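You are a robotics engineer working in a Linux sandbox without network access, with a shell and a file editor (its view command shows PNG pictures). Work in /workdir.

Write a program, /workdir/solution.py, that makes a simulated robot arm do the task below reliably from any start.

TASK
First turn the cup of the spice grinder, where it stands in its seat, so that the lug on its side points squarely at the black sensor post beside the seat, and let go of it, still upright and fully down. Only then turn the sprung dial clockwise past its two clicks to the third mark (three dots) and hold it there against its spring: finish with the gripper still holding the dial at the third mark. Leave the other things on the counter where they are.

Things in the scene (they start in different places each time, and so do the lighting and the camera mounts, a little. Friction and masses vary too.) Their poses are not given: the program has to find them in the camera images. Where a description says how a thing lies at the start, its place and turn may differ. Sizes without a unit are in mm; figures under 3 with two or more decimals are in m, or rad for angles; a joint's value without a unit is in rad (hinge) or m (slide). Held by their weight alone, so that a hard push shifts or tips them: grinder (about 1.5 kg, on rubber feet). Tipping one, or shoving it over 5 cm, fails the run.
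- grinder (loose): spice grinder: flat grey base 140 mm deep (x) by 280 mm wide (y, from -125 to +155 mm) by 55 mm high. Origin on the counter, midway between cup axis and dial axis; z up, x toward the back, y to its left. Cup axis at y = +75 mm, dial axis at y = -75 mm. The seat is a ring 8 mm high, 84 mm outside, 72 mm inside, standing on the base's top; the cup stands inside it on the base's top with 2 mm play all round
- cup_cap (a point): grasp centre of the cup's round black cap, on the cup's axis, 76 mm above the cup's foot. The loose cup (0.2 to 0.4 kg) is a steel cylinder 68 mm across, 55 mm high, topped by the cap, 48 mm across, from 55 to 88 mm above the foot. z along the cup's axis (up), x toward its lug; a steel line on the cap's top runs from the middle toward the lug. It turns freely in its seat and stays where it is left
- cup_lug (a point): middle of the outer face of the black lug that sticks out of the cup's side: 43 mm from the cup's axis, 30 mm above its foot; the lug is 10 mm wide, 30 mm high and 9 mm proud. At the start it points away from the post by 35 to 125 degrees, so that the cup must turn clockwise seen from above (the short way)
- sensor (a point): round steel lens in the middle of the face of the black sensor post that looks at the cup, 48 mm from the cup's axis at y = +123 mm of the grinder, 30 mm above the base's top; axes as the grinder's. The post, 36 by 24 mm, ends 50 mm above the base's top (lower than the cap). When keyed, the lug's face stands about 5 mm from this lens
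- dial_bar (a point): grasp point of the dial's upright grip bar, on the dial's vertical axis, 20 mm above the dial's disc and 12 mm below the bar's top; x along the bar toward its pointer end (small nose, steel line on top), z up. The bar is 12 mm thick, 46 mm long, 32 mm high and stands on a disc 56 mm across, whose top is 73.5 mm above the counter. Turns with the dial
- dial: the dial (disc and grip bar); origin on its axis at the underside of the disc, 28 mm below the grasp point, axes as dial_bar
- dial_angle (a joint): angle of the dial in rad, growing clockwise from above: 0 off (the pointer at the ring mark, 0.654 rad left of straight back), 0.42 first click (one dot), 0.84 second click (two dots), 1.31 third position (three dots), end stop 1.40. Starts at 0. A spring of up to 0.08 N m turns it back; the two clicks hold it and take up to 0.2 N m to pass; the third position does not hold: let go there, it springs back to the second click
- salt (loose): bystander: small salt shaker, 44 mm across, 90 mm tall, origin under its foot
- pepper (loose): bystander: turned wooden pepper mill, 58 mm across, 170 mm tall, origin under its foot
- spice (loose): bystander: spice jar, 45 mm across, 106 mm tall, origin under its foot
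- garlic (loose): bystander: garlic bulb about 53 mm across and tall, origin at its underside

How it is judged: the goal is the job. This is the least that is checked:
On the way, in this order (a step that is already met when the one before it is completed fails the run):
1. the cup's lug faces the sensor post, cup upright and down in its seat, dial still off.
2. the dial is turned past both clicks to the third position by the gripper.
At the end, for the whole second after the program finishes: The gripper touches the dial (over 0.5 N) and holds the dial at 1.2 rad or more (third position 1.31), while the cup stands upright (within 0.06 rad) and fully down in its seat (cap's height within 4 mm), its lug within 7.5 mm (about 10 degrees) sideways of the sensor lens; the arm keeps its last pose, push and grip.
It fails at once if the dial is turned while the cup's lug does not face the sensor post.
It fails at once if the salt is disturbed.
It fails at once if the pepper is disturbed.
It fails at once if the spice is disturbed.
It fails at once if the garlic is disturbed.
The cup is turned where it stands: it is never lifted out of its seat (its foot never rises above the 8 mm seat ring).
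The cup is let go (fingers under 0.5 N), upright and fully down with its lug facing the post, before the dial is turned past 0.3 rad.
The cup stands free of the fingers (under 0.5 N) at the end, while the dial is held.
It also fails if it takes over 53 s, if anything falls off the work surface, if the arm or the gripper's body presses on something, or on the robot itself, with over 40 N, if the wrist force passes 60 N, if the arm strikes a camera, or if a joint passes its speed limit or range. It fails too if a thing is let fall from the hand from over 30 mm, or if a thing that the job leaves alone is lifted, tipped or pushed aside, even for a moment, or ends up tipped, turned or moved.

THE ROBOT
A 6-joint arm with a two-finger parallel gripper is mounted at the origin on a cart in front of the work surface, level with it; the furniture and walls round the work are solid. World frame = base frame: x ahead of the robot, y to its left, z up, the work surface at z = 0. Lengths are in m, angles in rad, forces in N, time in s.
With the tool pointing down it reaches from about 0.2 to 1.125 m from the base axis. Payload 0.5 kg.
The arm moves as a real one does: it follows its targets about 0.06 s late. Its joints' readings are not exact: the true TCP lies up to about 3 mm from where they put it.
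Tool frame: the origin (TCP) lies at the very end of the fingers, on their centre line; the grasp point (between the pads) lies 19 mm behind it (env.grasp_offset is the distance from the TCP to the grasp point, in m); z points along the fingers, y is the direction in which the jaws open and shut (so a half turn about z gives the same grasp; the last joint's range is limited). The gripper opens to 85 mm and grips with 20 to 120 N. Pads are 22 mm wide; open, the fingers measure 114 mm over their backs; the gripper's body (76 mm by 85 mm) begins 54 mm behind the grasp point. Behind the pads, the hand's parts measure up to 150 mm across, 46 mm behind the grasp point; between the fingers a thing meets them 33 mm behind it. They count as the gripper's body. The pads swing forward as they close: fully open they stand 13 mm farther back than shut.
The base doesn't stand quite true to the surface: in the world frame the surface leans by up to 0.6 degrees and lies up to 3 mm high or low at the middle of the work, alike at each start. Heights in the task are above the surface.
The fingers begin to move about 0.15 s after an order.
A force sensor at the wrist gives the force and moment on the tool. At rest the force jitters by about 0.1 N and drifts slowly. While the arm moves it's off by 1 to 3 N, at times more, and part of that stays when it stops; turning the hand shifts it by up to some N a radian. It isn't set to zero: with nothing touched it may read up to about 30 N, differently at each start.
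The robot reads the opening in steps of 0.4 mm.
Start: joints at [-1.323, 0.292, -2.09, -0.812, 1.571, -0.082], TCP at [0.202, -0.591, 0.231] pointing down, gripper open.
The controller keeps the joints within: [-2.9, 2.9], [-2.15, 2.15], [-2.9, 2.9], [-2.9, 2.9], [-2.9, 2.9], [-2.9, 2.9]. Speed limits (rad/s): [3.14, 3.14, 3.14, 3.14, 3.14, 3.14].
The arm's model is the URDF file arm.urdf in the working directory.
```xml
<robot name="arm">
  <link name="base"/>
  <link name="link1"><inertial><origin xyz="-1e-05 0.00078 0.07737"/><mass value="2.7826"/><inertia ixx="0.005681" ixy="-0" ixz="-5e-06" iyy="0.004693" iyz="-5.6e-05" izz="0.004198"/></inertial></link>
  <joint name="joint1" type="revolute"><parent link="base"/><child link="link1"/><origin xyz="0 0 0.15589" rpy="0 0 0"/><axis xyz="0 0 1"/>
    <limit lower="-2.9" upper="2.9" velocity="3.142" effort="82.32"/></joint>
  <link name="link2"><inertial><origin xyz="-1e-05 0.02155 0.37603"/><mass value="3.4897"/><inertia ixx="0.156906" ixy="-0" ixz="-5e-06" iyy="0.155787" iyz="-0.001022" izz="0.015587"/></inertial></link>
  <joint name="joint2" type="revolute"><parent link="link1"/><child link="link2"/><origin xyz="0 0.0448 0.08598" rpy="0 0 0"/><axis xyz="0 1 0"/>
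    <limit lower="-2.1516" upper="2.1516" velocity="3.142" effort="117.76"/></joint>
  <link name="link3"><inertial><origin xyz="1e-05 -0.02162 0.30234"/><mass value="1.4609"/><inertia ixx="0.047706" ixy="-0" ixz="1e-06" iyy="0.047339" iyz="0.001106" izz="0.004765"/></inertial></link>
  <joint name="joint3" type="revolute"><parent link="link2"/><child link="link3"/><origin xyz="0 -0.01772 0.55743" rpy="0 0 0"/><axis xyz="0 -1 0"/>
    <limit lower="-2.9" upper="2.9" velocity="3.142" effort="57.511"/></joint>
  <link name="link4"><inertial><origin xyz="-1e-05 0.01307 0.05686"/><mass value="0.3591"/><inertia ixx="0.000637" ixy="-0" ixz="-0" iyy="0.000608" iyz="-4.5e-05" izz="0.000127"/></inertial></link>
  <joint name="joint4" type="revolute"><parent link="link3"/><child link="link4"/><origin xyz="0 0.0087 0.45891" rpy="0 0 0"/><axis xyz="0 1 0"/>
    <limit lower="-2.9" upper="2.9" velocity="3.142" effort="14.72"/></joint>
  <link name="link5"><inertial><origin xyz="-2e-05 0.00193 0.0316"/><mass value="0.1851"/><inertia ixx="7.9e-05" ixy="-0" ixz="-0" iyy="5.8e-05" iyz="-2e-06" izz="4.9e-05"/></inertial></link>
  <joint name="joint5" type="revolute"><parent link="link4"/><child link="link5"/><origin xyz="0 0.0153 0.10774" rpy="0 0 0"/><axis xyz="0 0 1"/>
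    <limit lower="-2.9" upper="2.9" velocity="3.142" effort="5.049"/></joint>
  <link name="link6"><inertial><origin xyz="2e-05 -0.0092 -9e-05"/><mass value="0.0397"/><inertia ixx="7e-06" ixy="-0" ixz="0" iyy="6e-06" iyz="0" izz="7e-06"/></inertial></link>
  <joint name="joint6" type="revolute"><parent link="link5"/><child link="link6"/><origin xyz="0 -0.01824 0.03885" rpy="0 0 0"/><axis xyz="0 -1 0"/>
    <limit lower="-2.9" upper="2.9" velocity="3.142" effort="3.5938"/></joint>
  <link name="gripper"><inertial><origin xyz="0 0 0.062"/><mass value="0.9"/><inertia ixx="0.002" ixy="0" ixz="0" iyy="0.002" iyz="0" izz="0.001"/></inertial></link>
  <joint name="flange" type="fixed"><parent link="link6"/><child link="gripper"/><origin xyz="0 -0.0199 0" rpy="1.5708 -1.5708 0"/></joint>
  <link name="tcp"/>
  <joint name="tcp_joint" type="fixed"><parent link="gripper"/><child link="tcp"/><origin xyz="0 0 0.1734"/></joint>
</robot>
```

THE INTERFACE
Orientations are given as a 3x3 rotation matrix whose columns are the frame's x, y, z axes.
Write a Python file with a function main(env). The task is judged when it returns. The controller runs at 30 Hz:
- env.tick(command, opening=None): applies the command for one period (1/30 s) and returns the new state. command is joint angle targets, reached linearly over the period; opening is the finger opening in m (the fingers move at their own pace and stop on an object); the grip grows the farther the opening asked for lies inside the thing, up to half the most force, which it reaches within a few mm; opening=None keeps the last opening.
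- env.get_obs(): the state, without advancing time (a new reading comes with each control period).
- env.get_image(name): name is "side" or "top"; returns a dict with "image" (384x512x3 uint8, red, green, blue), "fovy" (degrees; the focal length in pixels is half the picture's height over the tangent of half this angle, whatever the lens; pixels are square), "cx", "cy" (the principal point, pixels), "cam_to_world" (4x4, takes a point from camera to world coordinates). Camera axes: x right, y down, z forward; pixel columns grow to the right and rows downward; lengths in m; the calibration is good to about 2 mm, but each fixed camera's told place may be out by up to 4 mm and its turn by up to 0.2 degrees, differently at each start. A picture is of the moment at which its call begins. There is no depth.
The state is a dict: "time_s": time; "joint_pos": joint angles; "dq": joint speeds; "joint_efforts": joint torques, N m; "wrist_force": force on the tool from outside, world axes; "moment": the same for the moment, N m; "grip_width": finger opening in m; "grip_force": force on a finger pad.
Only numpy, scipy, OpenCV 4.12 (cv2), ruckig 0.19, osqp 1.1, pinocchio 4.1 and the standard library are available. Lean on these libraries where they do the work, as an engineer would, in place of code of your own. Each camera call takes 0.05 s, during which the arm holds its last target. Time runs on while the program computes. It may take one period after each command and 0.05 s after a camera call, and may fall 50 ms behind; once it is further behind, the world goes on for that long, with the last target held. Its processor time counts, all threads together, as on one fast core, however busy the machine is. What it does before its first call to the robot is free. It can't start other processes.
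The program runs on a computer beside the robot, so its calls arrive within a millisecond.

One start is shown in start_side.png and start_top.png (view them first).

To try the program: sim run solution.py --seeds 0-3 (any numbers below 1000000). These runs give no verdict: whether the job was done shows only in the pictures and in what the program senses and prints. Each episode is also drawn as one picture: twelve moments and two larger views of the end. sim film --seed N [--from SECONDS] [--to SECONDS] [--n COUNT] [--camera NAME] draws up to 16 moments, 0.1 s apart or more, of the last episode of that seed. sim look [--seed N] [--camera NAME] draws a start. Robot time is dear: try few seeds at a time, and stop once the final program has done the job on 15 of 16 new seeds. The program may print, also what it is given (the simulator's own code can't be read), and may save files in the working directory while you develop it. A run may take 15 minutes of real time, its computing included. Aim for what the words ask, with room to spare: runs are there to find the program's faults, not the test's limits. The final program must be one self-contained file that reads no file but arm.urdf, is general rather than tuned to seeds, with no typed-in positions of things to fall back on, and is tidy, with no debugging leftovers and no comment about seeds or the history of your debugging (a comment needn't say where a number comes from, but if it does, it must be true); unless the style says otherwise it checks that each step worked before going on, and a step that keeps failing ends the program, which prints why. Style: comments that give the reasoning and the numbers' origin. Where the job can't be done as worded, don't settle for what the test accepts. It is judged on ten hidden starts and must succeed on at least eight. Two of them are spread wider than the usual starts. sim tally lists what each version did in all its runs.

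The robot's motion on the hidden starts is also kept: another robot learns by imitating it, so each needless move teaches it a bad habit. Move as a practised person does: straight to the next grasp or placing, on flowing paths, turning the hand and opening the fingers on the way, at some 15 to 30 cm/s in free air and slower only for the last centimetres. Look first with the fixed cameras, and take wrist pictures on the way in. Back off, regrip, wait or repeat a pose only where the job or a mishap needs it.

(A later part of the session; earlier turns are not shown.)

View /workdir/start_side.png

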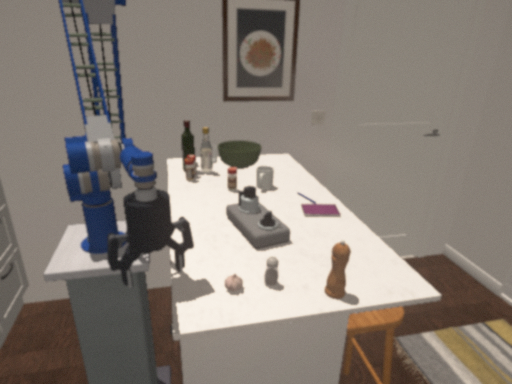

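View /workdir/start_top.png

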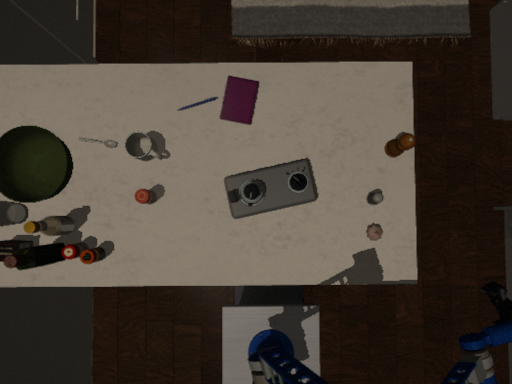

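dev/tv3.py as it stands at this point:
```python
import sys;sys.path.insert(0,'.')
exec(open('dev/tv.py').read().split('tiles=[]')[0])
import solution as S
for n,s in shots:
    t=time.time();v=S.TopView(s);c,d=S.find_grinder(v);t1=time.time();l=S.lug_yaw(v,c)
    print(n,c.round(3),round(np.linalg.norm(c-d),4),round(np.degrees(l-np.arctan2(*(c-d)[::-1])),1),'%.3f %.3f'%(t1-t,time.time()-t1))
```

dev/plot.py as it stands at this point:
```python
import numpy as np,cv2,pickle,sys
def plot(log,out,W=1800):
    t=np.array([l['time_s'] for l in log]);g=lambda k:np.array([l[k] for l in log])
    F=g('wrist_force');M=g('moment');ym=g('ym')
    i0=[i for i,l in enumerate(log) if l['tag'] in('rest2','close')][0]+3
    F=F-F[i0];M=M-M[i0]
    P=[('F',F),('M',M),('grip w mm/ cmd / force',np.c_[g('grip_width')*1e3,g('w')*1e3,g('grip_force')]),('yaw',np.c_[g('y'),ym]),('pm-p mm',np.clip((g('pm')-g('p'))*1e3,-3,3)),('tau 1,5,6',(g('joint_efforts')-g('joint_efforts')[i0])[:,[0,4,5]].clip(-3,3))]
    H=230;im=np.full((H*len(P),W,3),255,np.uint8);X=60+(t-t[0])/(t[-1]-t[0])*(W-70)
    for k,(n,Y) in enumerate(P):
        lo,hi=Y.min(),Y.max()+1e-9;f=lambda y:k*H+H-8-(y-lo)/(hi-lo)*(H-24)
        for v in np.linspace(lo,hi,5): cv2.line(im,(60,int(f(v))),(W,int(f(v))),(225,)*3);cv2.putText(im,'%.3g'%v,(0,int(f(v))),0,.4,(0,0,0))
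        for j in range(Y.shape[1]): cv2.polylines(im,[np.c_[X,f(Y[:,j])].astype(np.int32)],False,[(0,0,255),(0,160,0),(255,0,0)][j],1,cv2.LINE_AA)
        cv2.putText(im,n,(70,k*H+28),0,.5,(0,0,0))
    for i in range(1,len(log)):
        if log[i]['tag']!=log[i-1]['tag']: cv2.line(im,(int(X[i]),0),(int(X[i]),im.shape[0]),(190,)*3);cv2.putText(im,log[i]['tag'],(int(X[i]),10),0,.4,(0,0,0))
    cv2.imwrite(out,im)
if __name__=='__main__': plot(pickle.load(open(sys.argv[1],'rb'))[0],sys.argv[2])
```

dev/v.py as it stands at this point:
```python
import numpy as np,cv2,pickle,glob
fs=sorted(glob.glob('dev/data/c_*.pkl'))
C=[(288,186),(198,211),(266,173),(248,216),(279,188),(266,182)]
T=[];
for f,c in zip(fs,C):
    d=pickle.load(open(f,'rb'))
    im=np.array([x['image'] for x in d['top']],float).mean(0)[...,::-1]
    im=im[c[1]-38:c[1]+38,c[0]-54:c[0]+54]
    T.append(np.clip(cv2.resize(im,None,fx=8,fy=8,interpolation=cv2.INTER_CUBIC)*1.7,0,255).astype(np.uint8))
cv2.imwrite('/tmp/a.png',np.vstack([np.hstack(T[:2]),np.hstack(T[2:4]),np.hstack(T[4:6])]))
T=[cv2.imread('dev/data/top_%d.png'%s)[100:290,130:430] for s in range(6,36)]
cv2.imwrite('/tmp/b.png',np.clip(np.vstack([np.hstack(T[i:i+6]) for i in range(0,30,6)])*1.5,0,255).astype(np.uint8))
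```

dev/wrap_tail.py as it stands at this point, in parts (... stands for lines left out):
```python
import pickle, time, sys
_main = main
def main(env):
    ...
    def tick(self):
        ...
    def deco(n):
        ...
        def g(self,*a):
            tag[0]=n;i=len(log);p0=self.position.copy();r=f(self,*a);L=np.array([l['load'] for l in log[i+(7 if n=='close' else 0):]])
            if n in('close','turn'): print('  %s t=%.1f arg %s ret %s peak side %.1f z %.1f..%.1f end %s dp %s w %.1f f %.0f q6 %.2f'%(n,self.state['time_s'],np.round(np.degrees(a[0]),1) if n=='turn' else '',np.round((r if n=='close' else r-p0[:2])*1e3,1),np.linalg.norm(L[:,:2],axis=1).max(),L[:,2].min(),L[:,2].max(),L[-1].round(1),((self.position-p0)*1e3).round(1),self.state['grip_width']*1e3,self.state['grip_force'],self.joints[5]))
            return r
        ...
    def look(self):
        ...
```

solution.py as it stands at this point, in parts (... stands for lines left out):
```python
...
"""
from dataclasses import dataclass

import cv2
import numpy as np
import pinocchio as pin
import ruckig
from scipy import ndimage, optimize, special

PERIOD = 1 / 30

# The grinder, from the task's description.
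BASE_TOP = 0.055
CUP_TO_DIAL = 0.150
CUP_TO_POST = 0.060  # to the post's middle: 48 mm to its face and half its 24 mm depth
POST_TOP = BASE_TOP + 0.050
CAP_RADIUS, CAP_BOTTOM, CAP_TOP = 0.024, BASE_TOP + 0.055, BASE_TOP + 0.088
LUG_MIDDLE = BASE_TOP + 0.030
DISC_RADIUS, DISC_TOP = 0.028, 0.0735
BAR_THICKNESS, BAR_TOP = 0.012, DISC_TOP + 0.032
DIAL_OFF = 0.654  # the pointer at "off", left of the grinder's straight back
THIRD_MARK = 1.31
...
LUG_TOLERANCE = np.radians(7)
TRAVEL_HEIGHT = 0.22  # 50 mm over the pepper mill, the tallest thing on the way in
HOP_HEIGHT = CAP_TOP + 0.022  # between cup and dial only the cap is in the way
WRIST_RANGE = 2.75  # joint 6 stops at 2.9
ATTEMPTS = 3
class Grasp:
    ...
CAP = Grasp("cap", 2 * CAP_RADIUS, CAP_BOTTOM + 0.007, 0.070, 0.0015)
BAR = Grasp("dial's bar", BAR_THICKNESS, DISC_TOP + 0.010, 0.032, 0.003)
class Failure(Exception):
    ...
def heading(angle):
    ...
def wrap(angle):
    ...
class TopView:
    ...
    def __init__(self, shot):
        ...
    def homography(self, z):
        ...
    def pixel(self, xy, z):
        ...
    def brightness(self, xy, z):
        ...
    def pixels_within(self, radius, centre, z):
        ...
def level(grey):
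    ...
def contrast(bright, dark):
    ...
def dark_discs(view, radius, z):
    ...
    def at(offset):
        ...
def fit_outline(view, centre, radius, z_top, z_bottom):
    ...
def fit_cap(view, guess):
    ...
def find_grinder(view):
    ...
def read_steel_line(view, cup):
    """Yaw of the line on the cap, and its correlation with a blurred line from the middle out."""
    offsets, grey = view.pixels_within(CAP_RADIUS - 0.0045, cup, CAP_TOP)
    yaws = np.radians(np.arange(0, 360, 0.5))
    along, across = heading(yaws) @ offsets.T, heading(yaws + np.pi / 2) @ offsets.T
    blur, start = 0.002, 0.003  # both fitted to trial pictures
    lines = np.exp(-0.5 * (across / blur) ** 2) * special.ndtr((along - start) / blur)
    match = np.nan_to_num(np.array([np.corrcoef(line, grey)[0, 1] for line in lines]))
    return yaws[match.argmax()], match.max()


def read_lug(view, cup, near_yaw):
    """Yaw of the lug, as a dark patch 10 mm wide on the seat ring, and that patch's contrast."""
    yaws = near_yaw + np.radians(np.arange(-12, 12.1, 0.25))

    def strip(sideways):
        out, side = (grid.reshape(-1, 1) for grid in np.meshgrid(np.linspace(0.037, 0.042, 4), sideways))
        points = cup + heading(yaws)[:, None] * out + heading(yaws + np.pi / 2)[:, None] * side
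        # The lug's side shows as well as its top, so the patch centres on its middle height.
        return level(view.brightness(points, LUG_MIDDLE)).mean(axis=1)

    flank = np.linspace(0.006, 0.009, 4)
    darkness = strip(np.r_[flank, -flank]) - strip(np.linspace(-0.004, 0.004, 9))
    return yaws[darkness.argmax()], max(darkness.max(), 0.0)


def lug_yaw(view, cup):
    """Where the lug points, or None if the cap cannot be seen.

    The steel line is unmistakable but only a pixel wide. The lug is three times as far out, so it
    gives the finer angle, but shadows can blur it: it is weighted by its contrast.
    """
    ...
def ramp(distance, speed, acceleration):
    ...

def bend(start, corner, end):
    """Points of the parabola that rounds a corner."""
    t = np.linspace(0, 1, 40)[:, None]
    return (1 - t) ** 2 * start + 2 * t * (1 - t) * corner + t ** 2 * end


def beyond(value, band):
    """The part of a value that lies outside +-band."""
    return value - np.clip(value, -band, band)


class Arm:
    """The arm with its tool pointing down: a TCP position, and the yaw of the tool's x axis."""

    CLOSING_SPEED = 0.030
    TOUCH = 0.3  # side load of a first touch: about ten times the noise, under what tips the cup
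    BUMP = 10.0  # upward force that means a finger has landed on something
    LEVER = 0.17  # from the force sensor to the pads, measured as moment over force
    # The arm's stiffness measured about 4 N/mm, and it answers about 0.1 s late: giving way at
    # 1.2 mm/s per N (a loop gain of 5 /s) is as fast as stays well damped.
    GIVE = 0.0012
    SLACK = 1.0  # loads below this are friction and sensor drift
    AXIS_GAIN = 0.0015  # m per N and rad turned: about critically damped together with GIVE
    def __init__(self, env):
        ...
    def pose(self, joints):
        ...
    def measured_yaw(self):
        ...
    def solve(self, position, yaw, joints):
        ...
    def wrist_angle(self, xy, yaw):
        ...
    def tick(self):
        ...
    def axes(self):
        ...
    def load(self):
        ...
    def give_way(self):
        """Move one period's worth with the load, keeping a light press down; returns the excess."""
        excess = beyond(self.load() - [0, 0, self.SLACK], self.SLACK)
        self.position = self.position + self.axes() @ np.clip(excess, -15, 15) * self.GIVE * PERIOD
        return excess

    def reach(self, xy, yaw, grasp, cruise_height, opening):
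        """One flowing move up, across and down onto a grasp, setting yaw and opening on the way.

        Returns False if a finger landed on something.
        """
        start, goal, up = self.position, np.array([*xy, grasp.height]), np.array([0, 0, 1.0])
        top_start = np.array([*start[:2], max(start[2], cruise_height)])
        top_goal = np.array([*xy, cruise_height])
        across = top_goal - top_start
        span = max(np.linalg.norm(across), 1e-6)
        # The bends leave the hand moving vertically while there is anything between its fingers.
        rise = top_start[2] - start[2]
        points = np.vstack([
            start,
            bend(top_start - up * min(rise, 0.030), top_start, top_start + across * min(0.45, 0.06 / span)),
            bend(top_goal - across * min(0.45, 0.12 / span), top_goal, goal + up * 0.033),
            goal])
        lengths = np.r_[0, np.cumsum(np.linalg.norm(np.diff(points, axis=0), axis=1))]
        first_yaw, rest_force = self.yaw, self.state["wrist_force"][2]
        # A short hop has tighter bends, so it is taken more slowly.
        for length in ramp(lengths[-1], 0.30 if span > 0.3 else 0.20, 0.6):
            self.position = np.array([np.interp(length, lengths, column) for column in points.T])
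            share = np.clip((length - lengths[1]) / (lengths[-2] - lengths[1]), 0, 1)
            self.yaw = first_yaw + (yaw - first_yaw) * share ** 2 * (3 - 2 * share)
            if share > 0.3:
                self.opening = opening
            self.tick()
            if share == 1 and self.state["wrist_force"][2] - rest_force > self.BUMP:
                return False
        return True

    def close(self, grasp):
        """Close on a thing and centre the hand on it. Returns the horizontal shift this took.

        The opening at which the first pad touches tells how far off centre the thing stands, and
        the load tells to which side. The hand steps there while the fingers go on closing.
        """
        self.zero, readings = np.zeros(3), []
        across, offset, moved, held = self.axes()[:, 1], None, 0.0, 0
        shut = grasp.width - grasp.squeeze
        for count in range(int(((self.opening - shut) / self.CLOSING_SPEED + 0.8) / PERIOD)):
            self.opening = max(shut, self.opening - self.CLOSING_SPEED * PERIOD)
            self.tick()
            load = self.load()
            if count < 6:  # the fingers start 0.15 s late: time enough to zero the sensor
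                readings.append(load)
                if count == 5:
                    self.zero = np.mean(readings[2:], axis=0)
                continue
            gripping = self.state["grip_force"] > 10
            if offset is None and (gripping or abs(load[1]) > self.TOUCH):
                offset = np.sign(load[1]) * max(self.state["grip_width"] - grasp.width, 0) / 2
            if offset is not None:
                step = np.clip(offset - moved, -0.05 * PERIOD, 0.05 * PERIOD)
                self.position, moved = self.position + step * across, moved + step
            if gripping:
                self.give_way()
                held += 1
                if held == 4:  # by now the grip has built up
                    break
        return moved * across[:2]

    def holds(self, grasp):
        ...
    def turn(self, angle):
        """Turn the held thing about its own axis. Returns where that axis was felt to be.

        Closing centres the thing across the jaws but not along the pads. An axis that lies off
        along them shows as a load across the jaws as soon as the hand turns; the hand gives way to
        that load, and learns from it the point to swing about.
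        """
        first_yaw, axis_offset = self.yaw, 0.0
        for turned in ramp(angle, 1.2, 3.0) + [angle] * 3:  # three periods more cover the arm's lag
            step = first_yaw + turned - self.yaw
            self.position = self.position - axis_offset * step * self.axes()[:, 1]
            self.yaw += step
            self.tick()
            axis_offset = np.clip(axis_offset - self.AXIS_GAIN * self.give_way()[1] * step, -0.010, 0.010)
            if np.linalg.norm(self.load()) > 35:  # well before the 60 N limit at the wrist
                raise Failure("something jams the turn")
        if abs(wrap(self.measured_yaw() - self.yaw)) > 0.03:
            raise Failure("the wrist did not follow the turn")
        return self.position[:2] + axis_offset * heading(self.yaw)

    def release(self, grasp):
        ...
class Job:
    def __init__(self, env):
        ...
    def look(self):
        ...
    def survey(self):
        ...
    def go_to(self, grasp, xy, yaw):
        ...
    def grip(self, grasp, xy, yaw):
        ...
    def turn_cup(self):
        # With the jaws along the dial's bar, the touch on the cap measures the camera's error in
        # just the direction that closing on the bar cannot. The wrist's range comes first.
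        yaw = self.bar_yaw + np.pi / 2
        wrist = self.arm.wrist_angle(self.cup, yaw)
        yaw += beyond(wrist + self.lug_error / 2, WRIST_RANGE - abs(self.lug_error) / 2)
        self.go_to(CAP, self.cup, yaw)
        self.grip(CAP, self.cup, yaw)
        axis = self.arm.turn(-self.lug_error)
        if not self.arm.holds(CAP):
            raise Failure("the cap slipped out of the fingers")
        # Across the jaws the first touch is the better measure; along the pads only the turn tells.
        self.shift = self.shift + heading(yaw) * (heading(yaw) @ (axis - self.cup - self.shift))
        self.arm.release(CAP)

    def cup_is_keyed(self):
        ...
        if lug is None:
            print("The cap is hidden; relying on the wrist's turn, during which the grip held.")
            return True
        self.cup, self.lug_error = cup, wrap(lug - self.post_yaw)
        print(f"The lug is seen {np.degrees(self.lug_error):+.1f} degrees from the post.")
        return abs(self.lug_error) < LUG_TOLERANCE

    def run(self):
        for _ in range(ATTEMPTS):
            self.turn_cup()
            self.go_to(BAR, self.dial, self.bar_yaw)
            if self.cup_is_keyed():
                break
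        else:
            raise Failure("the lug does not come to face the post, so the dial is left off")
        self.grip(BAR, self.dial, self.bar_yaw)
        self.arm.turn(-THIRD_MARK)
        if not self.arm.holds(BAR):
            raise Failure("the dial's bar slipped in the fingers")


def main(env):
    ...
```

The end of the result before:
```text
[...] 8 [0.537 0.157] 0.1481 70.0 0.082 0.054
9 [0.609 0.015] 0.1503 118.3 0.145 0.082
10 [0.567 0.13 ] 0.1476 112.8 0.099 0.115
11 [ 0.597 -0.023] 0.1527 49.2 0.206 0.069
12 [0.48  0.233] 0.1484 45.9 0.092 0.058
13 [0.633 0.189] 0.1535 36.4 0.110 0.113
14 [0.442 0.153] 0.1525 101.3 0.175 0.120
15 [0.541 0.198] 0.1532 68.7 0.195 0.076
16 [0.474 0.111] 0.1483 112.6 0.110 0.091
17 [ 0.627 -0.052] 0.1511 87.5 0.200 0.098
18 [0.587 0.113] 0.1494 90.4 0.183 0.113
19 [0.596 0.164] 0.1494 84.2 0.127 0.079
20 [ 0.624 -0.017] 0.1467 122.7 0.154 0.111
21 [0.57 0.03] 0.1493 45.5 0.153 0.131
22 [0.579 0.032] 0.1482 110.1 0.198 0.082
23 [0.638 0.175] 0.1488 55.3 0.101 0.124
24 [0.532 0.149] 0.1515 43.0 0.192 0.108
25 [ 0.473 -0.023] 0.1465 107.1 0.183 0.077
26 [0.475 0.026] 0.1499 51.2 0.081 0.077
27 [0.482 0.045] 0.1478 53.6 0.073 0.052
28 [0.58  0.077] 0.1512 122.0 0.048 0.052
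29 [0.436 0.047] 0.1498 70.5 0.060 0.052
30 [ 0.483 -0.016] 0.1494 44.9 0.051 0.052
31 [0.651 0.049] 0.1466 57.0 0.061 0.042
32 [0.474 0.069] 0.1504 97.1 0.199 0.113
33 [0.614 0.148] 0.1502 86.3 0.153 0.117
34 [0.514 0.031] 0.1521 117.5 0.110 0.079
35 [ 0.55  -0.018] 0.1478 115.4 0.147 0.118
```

```bash
cd /workdir; python - <<'E'
s=open('solution.py').read()
s=s.replace('''    match = np.nan_to_num(np.array([np.corrcoef(line, grey)[0, 1] for line in lines]))
''','''    lines, grey = lines - lines.mean(axis=1, keepdims=True), grey - grey.mean()
    match = lines @ grey / (np.linalg.norm(lines, axis=1) * np.linalg.norm(grey) + 1e-9)
''')
open('solution.py','w').write(s)
E
python dev/tv3.py | head -4; cat solution.py dev/wrap_tail.py > dev/logged.py; sim run dev/logged.py --seeds 1-3; ls dev/data/r_*
```

```text
0764 [ 0.545 -0.005] 0.1502 50.1 0.121 0.009
3064 [0.444 0.271] 0.1507 74.9 0.061 0.007
1085 [0.632 0.076] 0.1508 101.9 0.101 0.008
5236 [0.474 0.131] 0.1517 39.2 0.130 0.009
seed 1: ran (12.8 s)
  peaks (forces smoothed over 0.04 s; joint_speed as a share of its limit): {'wrist_N': 13.24, 'joint_speed': 0.38}
  printed:
      close t=5.0 arg  ret [-0.6 -0.9] peak side 3.4 z -0.3..5.7 end [0.9 3.2 5.7] dp [-0.8 -1.2  0.5] w 47.0 f 29 q6 -2.09
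      turn t=6.7 arg -74.9 ret [ 3.7 -4.2] peak side 8.3 z -0.0..7.3 end [ 3.  -1.2  1.6] dp [ 5.  -0.5  2.9] w 47.0 f 29 q6 -0.79
    The lug is seen -3.5 degrees from the post.
      close t=9.6 arg  ret [-1.7  1.2] peak side 4.9 z -0.3..5.7 end [-3.   2.2  5.7] dp [-2.   1.1  0.4] w 10.7 f 59 q6 -0.82
      turn t=11.4 arg -75.1 ret [3.2 0.6] peak side 7.1 z -3.3..8.7 end [ 3.4  2.4 -0.7] dp [2.4 0.9 3.3] w 10.7 f 59 q6 0.49
    Done: the cup is keyed and the dial is held at the third mark.
      t 11.4 cup [0.444 0.271] yaw 18 | dc [-0.  0.] line 74.5 (0.97) lug 75.0 (0.91) | dc [-0.8 -0.4] line -5.0 (0.96) lug -2.8 (0.56) | dc [-1.  -0.5] line -5.5 (0.95) lug -3.0 (0.57)
seed 2: ran (11.9 s)
  peaks (forces smoothed over 0.04 s; joint_speed as a share of its limit): {'wrist_N': 16.36, 'joint_speed': 0.37}
  printed:
      close t=4.5 arg  ret [-0.6 -0.2] peak side 11.0 z -0.4..14.6 end [ 2.2  8.3 14.6] dp [-2.  -0.7  1.9] w 47.0 f 29 q6 -1.78
      turn t=5.8 arg -39.2 ret [-0.3 -0.3] peak side 8.3 z -3.0..14.9 end [-0.   0.1 -3. ] dp [-0.2 -0.1  0.8] w 47.0 f 29 q6 -1.09
    The lug is seen +3.3 degrees from the post.
      close t=8.7 arg  ret [-0.8  2. ] peak side 3.9 z -0.2..7.4 end [-3.   1.8  7.4] dp [-1.1  2.   0.7] w 10.7 f 60 q6 -0.52
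      turn t=10.5 arg -75.1 ret [ 1.9 -2.6] peak side 7.7 z -7.8..9.1 end [-0.   4.3 -7.4] dp [ 3.4 -4.6  2.4] w 10.7 f 58 q6 0.78
    Done: the cup is keyed and the dial is held at the third mark.
      t 10.5 cup [0.474 0.131] yaw -16 | dc [0. 0.] line 38.7 (0.96) lug 39.4 (0.70) | dc [-0.2 -0.5] line -1.3 (0.96) lug 10.7 (0.32) | dc [-0.2 -0.7] line -0.3 (0.97) lug 11.7 (0.31)
seed 3: ran (11.67 s)
  peaks (forces smoothed over 0.04 s; joint_speed as a share of its limit): {'wrist_N': 11.28, 'joint_speed': 0.5}
  printed:
      close t=4.2 arg  ret [2.  1.7] peak side 3.4 z -0.2..5.8 end [ 2.3 -0.7  5.8] dp [2.  1.9 0.5] w 47.0 f 29 q6 -2.38
      turn t=5.6 arg -50.1 ret [ 0.8 -0.4] peak side 3.2 z -4.0..8.9 end [-0.2 -0.2 -3.8] dp [0.9 0.2 5. ] w 47.0 f 29 q6 -1.51
    The lug is seen -0.2 degrees from the post.
      close t=8.5 arg  ret [-2.4  2.8] peak side 7.6 z -0.2..9.1 end [-0.9  6.1  9.1] dp [-3.   3.4  1. ] w 10.7 f 60 q6 -1.07
      turn t=10.3 arg -75.1 ret [2.6 2. ] peak side 5.4 z -6.9..9.5 end [ 4.6 -1.1 -6.9] dp [0.5 3.4 0.6] w 10.7 f 58 q6 0.25
    Done: the cup is keyed and the dial is held at the third mark.
      t 10.3 cup [ 0.545 -0.005] yaw 3 | dc [-0. -0.] line 48.6 (0.95) lug 50.4 (0.66) | dc [1.6 0.8] line 1.1 (0.94) lug -0.6 (0.71) | dc [1.3 1. ] line 1.1 (0.95) lug -0.9 (0.79)
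seed 1 drawn, picture: /workdir/pics/film_11_1.png
seed 2 drawn, picture: /workdir/pics/film_11_2.png
seed 3 drawn, picture: /workdir/pics/film_11_3.png
3 run
dev/data/r_0.444_0.271.pkl
dev/data/r_0.474_0.131.pkl
dev/data/r_0.545_-0.005.pkl
```

```bash
cd /workdir; cat > dev/plot.py <<'E'
import numpy as np,cv2,pickle,sys
def plot(log,W=900):
    log=log[[l['tag'] for l in log].index('close')-15:]
    t=np.array([l['time_s'] for l in log]);g=lambda k:np.array([l[k] for l in log])
    L=g('load');tag=g('tag');p=g('p').copy();pm=g('pm').copy();M=g('moment')[:,2:]
    ref=p[0]
    for i in range(len(log)):
        if tag[i]=='reach':ref=p[i].copy();pm[i]=ref
        p[i]-=ref;pm[i]-=ref
    P=[('load',L.clip(-16,16)),('p, pm mm',np.c_[p,pm]*1e3),('grip',np.c_[g('grip_width')*1e3,g('w')*1e3,g('grip_force')]),('yaw',np.c_[g('y'),g('ym')]),('Mz',M)]
    H=260;im=np.full((H*len(P),W,3),255,np.uint8);X=60+(t-t[0])/(t[-1]-t[0])*(W-70)
    for k,(n,Y) in enumerate(P):
        lo,hi=Y.min(),Y.max()+1e-9;f=lambda y:k*H+H-8-(y-lo)/(hi-lo)*(H-24)
        for v in np.linspace(lo,hi,5): cv2.line(im,(60,int(f(v))),(W,int(f(v))),(225,)*3);cv2.putText(im,'%.3g'%v,(0,int(f(v))),0,.4,(0,0,0))
        for j in range(Y.shape[1]): cv2.polylines(im,[np.c_[X,f(Y[:,j])].astype(np.int32)],False,[(0,0,255),(0,160,0),(255,0,0),(170,170,255),(150,220,150),(255,180,180)][j],1,cv2.LINE_AA)
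        cv2.putText(im,n,(70,k*H+28),0,.5,(0,0,0))
    for i in range(1,len(log)):
        if tag[i]!=tag[i-1]: cv2.line(im,(int(X[i]),0),(int(X[i]),im.shape[0]),(190,)*3);cv2.putText(im,tag[i],(int(X[i]),10),0,.4,(0,0,0))
    return im
cv2.imwrite('/tmp/a.png',np.hstack([plot(pickle.load(open(f,'rb'))[0],2000//len(sys.argv[1:])) for f in sys.argv[1:]]))
E
python dev/plot.py dev/data/r_*
```

View /tmp/a.png

View /workdir/pics/film_11_1.png

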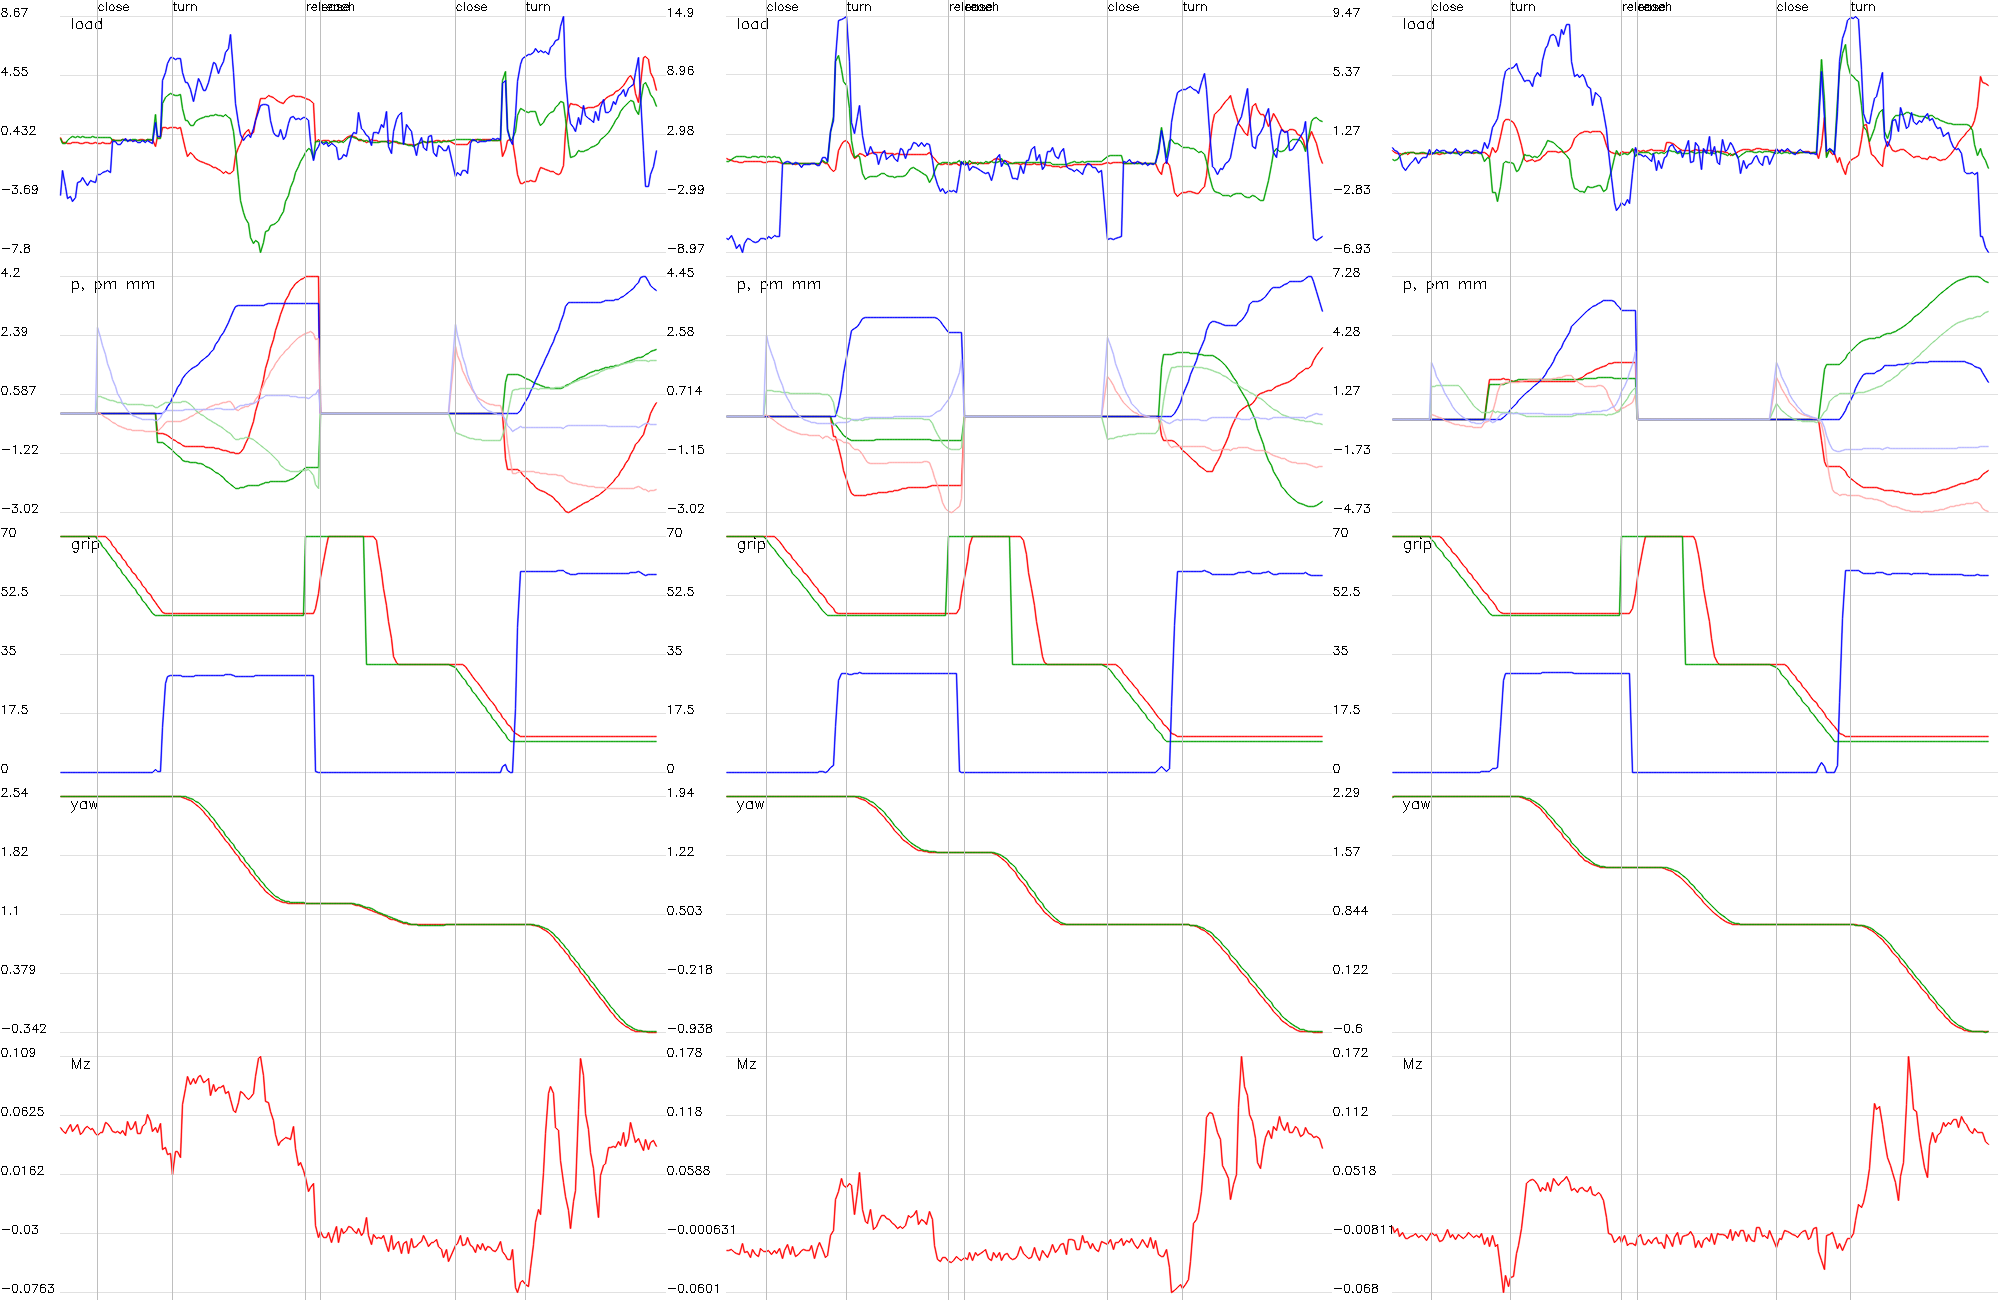

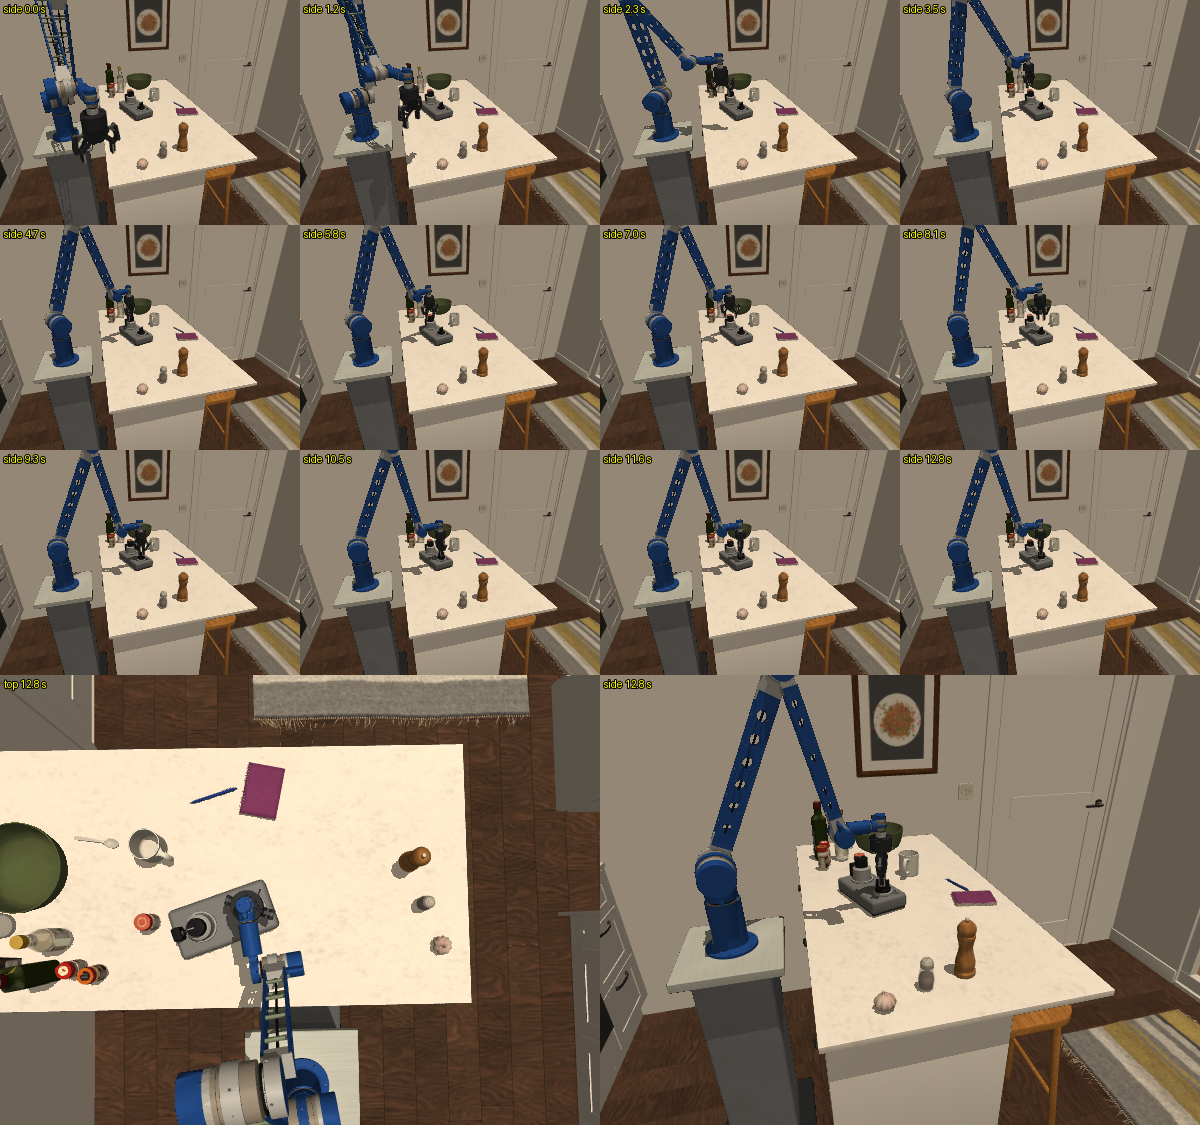

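```bash
cd /workdir; cat > dev/crops.py <<'E'
import sys,pickle;sys.path.insert(0,'.')
from solution import *
tiles=[]
for f in sys.argv[1:]:
    log,imgs,side=pickle.load(open(f,'rb'));c,d=find_grinder(TopView(imgs[0]));py=np.arctan2(*(c-d)[::-1])
    for s in (imgs[0],imgs[-1]):
        v=TopView(s);c2=fit_cap(v,c);a=lug_yaw(v,c2) if s is imgs[0] else py
        o=np.rint(v.pixel(c2+.01*heading(py),.12)).astype(int)-23;K=7
        im=s['image'][o[1]:o[1]+46,o[0]:o[0]+46,::-1].astype(np.float32);im=np.clip((cv2.resize(im,None,fx=K,fy=K,interpolation=cv2.INTER_CUBIC).clip(0)/im.max())**.7*255,0,255).astype(np.uint8)
        def dr(xy,z,col):
            for q in (v.pixel(xy,z)-o+.5)*K-.5: cv2.circle(im,tuple(np.rint(q).astype(int)),1,col,-1)
        dr(c2+np.outer([0,.01,.02],heading(a)),CAP_TOP,(0,0,255))
        dr(c2+np.outer([.034,.034,.043,.043],heading(a))+np.outer([-.005,.005,-.005,.005],heading(a+np.pi/2)),.085,(0,0,255))
        cv2.putText(im,f[-16:-4],(2,14),0,.5,(0,255,255));tiles.append(im)
while len(tiles)%6: tiles.append(tiles[0]*0)
cv2.imwrite('/tmp/a.png',np.vstack([np.hstack(tiles[i:i+6]) for i in range(0,len(tiles),6)]))
E
python dev/crops.py dev/data/r_*
cat > dev/clicks.py <<'E'
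import sys,pickle,numpy as np
from scipy import signal
for f in sys.argv[1:]:
    log=pickle.load(open(f,'rb'))[0];i=len(log)
    while log[i-1]['tag']=='turn':i-=1
    a=np.array([log[i-1]['y']-l['ym'] for l in log[i:]]);m=np.array([l['moment'][2] for l in log[i:]])
    p,pr=signal.find_peaks(m,prominence=.025);t,_=signal.find_peaks(-m,prominence=.025)
    print(f[-16:-4],'peaks',a[p].round(2),pr['prominences'].round(3),'troughs',a[t].round(2),'end %.3f'%a[-1])
E
python dev/clicks.py dev/data/r_*
```

View /tmp/a.png

```text
_0.444_0.271 peaks [0.08 0.52] [0.111 0.125] troughs [0.36 0.8 ] end 1.309
_0.474_0.131 peaks [0.09 0.52 1.07] [0.088 0.114 0.032] troughs [0.36 0.8 ] end 1.306
0.545_-0.005 peaks [0.07 0.52 1.25] [0.098 0.123 0.028] troughs [0.36 0.8 ] end 1.313
```

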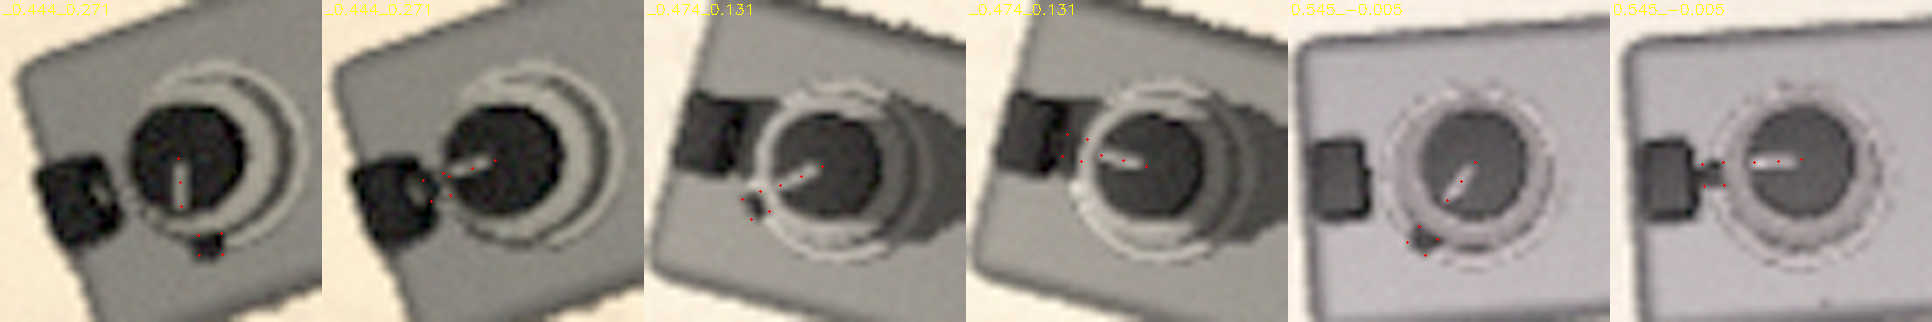

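```bash
cd /workdir; python - <<'E'
s=open('solution.py').read()
def rep(a,b):
    global s
    assert s.count(a)==1,a
    s=s.replace(a,b)
rep('''    flank = np.linspace(0.006, 0.009, 4)
    darkness = strip(np.r_[flank, -flank]) - strip(np.linspace(-0.004, 0.004, 9))
    return yaws[darkness.argmax()], max(darkness.max(), 0.0)
''','''    flank = np.linspace(0.006, 0.009, 4)
    darkness = np.array([strip(flank), strip(-flank)]) - strip(np.linspace(-0.004, 0.004, 9))
    best = darkness.sum(axis=0).argmax()
    # The weaker flank counts, because the edge of a shadow has contrast on one side only.
    return yaws[best], max(darkness[:, best].min(), 0.0)
''')
rep("0.4 ** 2)","0.35 ** 2)")
rep('''        """Move one period's worth with the load, keeping a light press down; returns the excess."""
        excess = beyond(self.load() - [0, 0, self.SLACK], self.SLACK)
''','''        """Move one period's worth with the load, keeping a press down; returns the excess."""
        load = self.load()
        excess = load - np.clip(load, [-self.SLACK, -self.SLACK, self.PRESS[0]], [self.SLACK, self.SLACK, self.PRESS[1]])
''')
rep('''    AXIS_GAIN =''','''    # Closing pads swing forward and press down with some 5 to 15 N. That keeps the cup seated and
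    # the grinder in place, so the hand only rises or sinks when the press leaves this range.
    PRESS = (2.0, 12.0)
    AXIS_GAIN =''')
rep('''def beyond(value, band):
    """The part of a value that lies outside +-band."""
    return value - np.clip(value, -band, band)


''','')
rep('''        wrist = self.arm.wrist_angle(self.cup, yaw)
        yaw += beyond(wrist + self.lug_error / 2, WRIST_RANGE - abs(self.lug_error) / 2)
''','''        midway = self.arm.wrist_angle(self.cup, yaw - self.lug_error / 2)
        room = WRIST_RANGE - abs(self.lug_error) / 2
        yaw += midway - np.clip(midway, -room, room)
''')
rep('''"""Turn the held thing about its own axis. Returns where that axis was felt to be.
''','''"""Turn the held thing about its own axis. Returns that axis as felt, and the twisting moments.
''')
rep("first_yaw, axis_offset = self.yaw, 0.0","first_yaw, axis_offset, twists = self.yaw, 0.0, []")
rep('''            self.tick()
            axis_offset =''','''            self.tick()
            twists.append(self.state["moment"][2])
            axis_offset =''')
rep("axis_offset * heading(self.yaw)\n","axis_offset * heading(self.yaw), np.array(twists)\n")
rep("axis = self.arm.turn(","axis, _ = self.arm.turn(")
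rep('''    def run(self):''','''    def turn_dial(self):
        """Turn to the third mark; the last orders stay in force, which holds the dial there."""
        self.grip(BAR, self.dial, self.bar_yaw)
        _, twists = self.arm.turn(-THIRD_MARK)
        if not self.arm.holds(BAR):
            raise Failure("the dial's bar slipped in the fingers")
        # Dropping into a click eases the twist, by about 0.1 N m as measured.
        clicks, _ = signal.find_peaks(-twists, prominence=0.04)
        if len(clicks) < 2:
            raise Failure("the wrist has turned to the third mark, but the two clicks were not felt")

    def run(self):''')
rep('''        self.grip(BAR, self.dial, self.bar_yaw)
        self.arm.turn(-THIRD_MARK)
        if not self.arm.holds(BAR):
            raise Failure("the dial's bar slipped in the fingers")
''','''        self.turn_dial()
''')
rep("optimize, special","optimize, signal, special")
open('solution.py','w').write(s)
w=open('dev/wrap_tail.py').read().replace("else r-p0[:2]","else r[0]-p0[:2]");open('dev/wrap_tail.py','w').write(w)
E
cat > dev/tv4.py <<'E'
import sys;sys.path.insert(0,'.')
exec(open('dev/tv.py').read().split('tiles=[]')[0])
import solution as S
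for f in glob.glob('dev/data/r_*'): shots.append((f[-15:-4],pickle.load(open(f,'rb'))[1]))
for n,s in shots:
    L=s if isinstance(s,list) else [s];c,d=S.find_grinder(S.TopView(L[0]));py=np.arctan2(*(c-d)[::-1]);o=str(n)
    for s in L:
        v=S.TopView(s);c2=S.fit_cap(v,c);a,m=S.read_steel_line(v,c2);b,k=S.read_lug(v,c2,a)
        o+=' | %.1f %.1f (%.2f) -> %.1f'%(*np.degrees([a-py,b-py]),k,np.degrees(S.lug_yaw(v,c2)-py))
    print(o)
E
python dev/tv4.py;  cat solution.py dev/wrap_tail.py > dev/logged.py; rm dev/data/r_*; sim run dev/logged.py --seeds 20-25 | grep -v drawn
```

```text
0764 | 48.6 50.4 (0.60) -> 49.9
3064 | 74.5 75.0 (0.62) -> 74.9
1085 | 98.1 102.8 (0.53) -> 101.4
5236 | 38.7 39.4 (0.69) -> 39.3
7833 | 49.8 52.3 (0.81) -> 51.9
0143 | 40.7 38.7 (0.77) -> 39.1
6 | 65.0 67.0 (0.38) -> 66.1
7 | 110.8 109.3 (0.67) -> 109.7
8 | 66.8 70.8 (0.78) -> 70.2
9 | 120.0 117.5 (0.66) -> 118.0
10 | 116.3 110.8 (0.53) -> 112.5
11 | 43.9 50.2 (0.91) -> 49.4
12 | 45.9 45.9 (0.70) -> 45.9
13 | 37.1 35.1 (0.24) -> 36.4
14 | 101.0 101.7 (0.91) -> 101.6
15 | 67.1 69.6 (0.41) -> 68.5
16 | 111.0 113.3 (0.60) -> 112.7
17 | 88.0 88.3 (0.27) -> 88.1
18 | 85.5 91.3 (0.87) -> 90.5
19 | 83.1 84.9 (0.46) -> 84.2
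20 | 124.0 122.5 (0.98) -> 122.7
21 | 44.9 48.6 (0.11) -> 45.3
22 | 105.5 111.0 (0.87) -> 110.2
23 | 56.0 55.2 (0.78) -> 55.3
24 | 41.7 43.4 (0.44) -> 42.7
25 | 107.9 106.2 (0.33) -> 107.1
26 | 49.6 51.8 (0.62) -> 51.3
27 | 53.4 53.7 (0.45) -> 53.6
28 | 123.6 121.6 (0.74) -> 122.0
29 | 69.4 70.1 (0.76) -> 70.0
30 | 43.5 46.0 (0.33) -> 44.6
31 | 53.5 58.8 (0.46) -> 56.8
32 | 99.8 96.5 (0.85) -> 97.0
33 | 82.9 87.1 (0.77) -> 86.4
34 | 118.0 117.0 (0.28) -> 117.6
35 | 115.9 115.6 (0.01) -> 115.9
0.444_0.271 | 74.5 75.0 (0.62) -> 74.9 | -5.0 -2.8 (0.47) -> -3.6 | -5.5 -3.0 (0.47) -> -3.9
.545_-0.005 | 48.6 50.4 (0.60) -> 49.9 | 1.1 -0.6 (0.71) -> -0.3 | 1.1 -0.9 (0.76) -> -0.5
0.474_0.131 | 38.7 39.4 (0.69) -> 39.3 | -1.3 10.7 (0.00) -> -1.3 | -0.3 11.7 (0.00) -> -0.3
seed 20: ran (12.83 s)
  peaks (forces smoothed over 0.04 s; joint_speed as a share of its limit): {'wrist_N': 22.92, 'joint_speed': 0.49}
  printed:
      close t=4.3 arg  ret [2.6 2. ] peak side 5.8 z -0.1..5.9 end [ 2.6 -4.2  5.9] dp [2.9 2.5 0. ] w 47.0 f 29 q6 -2.37
      turn t=6.8 arg -123.5 ret [-3.5 10.1] peak side 14.5 z 3.8..23.4 end [ 1.  -1.   9.5] dp [-11.6   9.4   3.3] w 47.0 f 30 q6 -0.21
    The lug is seen +1.9 degrees from the post.
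      close t=9.7 arg  ret [ 4.1 -5.2] peak side 5.8 z -5.5..1.4 end [-3.1 -1.8  0.5] dp [ 4.1 -5.6 -0.5] w 10.7 f 60 q6 -1.03
      turn t=11.4 arg -75.1 ret [0.3 3.3] peak side 13.4 z 0.3..16.4 end [1.6 1.2 6.5] dp [-4.8  7.1  0.8] w 10.7 f 60 q6 0.29
    Stopped: the wrist has turned to the third mark, but the two clicks were not felt.
      t 11.4 cup [ 0.622 -0.036] yaw 1 | dc [-0. -0.] line 123.2 (0.95) lug 123.5 (1.05) | dc [-0.8  1.4] line 3.7 (0.84) lug 1.2 (0.58) | dc [-1.2  1.8] line 3.2 (0.92) lug -0.3 (0.64)
seed 21: ran (11.83 s)
  peaks (forces smoothed over 0.04 s; joint_speed as a share of its limit): {'wrist_N': 13.99, 'joint_speed': 0.4}
  printed:
      close t=4.4 arg  ret [-1.6 -0.6] peak side 10.3 z -0.0..12.6 end [ 2.4  8.7 12.2] dp [-2.8 -0.9  0. ] w 47.0 f 30 q6 -1.98
      turn t=5.8 arg -46.5 ret [-2.   0.1] peak side 7.9 z 6.4..11.8 end [-1.1  0.7  8.1] dp [-2.2 -0.5  0. ] w 47.0 f 30 q6 -1.17
    The lug is seen -3.7 degrees from the post.
      close t=8.7 arg  ret [ 0.9 -2.5] peak side 8.1 z -1.7..7.1 end [-2.9 -5.6  7.1] dp [ 1.  -3.3 -0. ] w 10.7 f 60 q6 -0.68
      turn t=10.4 arg -75.1 ret [-1.4 -2.1] peak side 6.5 z 5.4..8.5 end [-1.5 -1.8  8.3] dp [-0.6 -3.2  0. ] w 10.7 f 60 q6 0.63
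    Done: the cup is keyed and the dial is held at the third mark.
      t 10.4 cup [0.592 0.023] yaw -17 | dc [ 0. -0.] line 46.3 (0.98) lug 48.1 (0.12) | dc [-0.4 -0.3] line -3.7 (0.96) lug -2.9 (0.07) | dc [-0.3  0. ] line -0.2 (0.97) lug -2.4 (0.08)
seed 22: ran (12.92 s, 0.09 s of it while the program computed)
  peaks (forces smoothed over 0.04 s; joint_speed as a share of its limit): {'wrist_N': 21.03, 'joint_speed': 0.46}
  printed:
      close t=4.5 arg  ret [1.9 1.8] peak side 1.3 z -0.8..2.3 end [0.8 0.6 1.4] dp [ 1.9  1.8 -0. ] w 47.0 f 30 q6 -2.35
      turn t=6.8 arg -110.3 ret [-2.   4.9] peak side 12.6 z -1.3..18.9 end [-1.4 -1.3 10.1] dp [-7.6  2.5  0.4] w 47.0 f 31 q6 -0.42
    The lug is seen +0.3 degrees from the post.
      close t=9.7 arg  ret [ 2.9 -3.1] peak side 6.2 z -4.4..4.0 end [-2.4 -1.1  4. ] dp [ 2.9 -3.3 -0.1] w 10.7 f 60 q6 -1.02
      turn t=11.4 arg -75.1 ret [-0.8  2.7] peak side 9.7 z 4.7..15.4 end [-0.7 -0.2 12.4] dp [-4.8  5.3  1.9] w 10.7 f 61 q6 0.30
    Stopped: the wrist has turned to the third mark, but the two clicks were not felt.
      t 11.4 cup [0.597 0.036] yaw 6 | dc [-0. -0.] line 105.8 (0.95) lug 110.8 (0.85) | dc [ 2. -0.] line 1.3 (0.97) lug 0.0 (0.62) | dc [2.  0.1] line 1.8 (0.97) lug 0.3 (0.61)
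seed 23: ran (12.4 s)
  peaks (forces smoothed over 0.04 s; joint_speed as a share of its limit): {'wrist_N': 20.82, 'joint_speed': 0.38}
  printed:
      close t=4.8 arg  ret [-0. -0.] peak side 2.9 z -0.4..4.8 end [0.3 2.8 4.7] dp [-0.2 -0.1  0. ] w 47.0 f 29 q6 -1.77
      turn t=6.3 arg -56.1 ret [-4.  7.] peak side 12.2 z 2.3..19.4 end [ 0.4  1.8 10.7] dp [-7.8  1.6  1.4] w 47.0 f 29 q6 -0.79
    The lug is seen -2.2 degrees from the post.
      close t=9.2 arg  ret [ 1.6 -4. ] peak side 3.7 z -0.8..5.6 end [-3.4 -1.6  5.6] dp [ 1.4 -4.2 -0. ] w 10.7 f 59 q6 -0.43
      turn t=11.0 arg -75.1 ret [2.3 1.2] peak side 7.3 z -2.8..9.1 end [3.8 0.3 1.4] dp [-0.5  5.  -1. ] w 10.7 f 59 q6 0.89
    Stopped: the wrist has turned to the third mark, but the two clicks were not felt.
      t 11.0 cup [0.626 0.16 ] yaw -16 | dc [-0.  0.] line 55.5 (0.97) lug 56.3 (0.77) | dc [ 0.9 -0.7] line -2.0 (0.97) lug -4.0 (0.11) | dc [ 0.8 -0.7] line -2.5 (0.97) lug -1.7 (0.22)
seed 24: ran (12.07 s)
  peaks (forces smoothed over 0.04 s; joint_speed as a share of its limit): {'wrist_N': 10.32, 'joint_speed': 0.38}
  printed:
      close t=4.7 arg  ret [-0. -0.] peak side 1.8 z -0.4..4.8 end [1.6 0.6 4.8] dp [-0.  0.  0.] w 47.0 f 29 q6 -2.01
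      turn t=6.0 arg -43.1 ret [ 2.5 -2.1] peak side 7.2 z -1.3..5.5 end [ 0.4 -0.2  5.4] dp [ 2.8  0.5 -0.5] w 47.0 f 29 q6 -1.26
    The lug is seen -2.0 degrees from the post.
      close t=8.9 arg  ret [ 1.3 -1.7] peak side 7.6 z -2.3..6.1 end [-2.  -5.1  6.1] dp [ 1.6 -2.3 -0.1] w 10.7 f 59 q6 -0.74
      turn t=10.7 arg -75.1 ret [0.3 0.2] peak side 5.7 z 6.0..10.7 end [-1.3  3.3  7. ] dp [0.  0.5 0. ] w 10.7 f 60 q6 0.57
    Done: the cup is keyed and the dial is held at the third mark.
      t 10.7 cup [0.515 0.164] yaw 0 | dc [ 0. -0.] line 41.8 (0.94) lug 43.8 (0.47) | dc [-1.8 -1.3] line -3.7 (0.94) lug -1.4 (0.57) | dc [-2. -1.] line -4.2 (0.93) lug -1.7 (0.54)
seed 25: ran (12.33 s)
  peaks (forces smoothed over 0.04 s; joint_speed as a share of its limit): {'wrist_N': 7.58, 'joint_speed': 0.55}
  printed:
      close t=4.0 arg  ret [3.6 2.3] peak side 3.4 z -0.3..7.5 end [1.3 1.3 7.2] dp [3.5 2.4 0. ] w 47.0 f 29 q6 -2.33
      turn t=6.2 arg -107.1 ret [0.5 0.4] peak side 2.8 z 2.6..7.2 end [-0.9 -1.   5.1] dp [0.3 0.3 0. ] w 47.0 f 30 q6 -0.46
    The lug is seen -3.9 degrees from the post.
      close t=9.2 arg  ret [ 0.4 -0.6] peak side 5.5 z -3.8..4.4 end [ 1.2 -1.2  4.4] dp [ 0.5 -0.7 -0.1] w 10.7 f 60 q6 -1.06
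      turn t=10.9 arg -75.1 ret [ 1.  -0.1] peak side 2.4 z 2.6..7.5 end [-2.4  0.7  7.2] dp [ 0.9 -0.   0. ] w 10.7 f 60 q6 0.25
    Done: the cup is keyed and the dial is held at the third mark.
      t 10.9 cup [ 0.464 -0.039] yaw -5 | dc [0. 0.] line 106.7 (0.96) lug 107.5 (0.34) | dc [-0.  -0.8] line -3.3 (0.97) lug -4.5 (0.36) | dc [-0.2 -0.8] line -4.3 (0.96) lug -4.5 (0.39)
6 run
```

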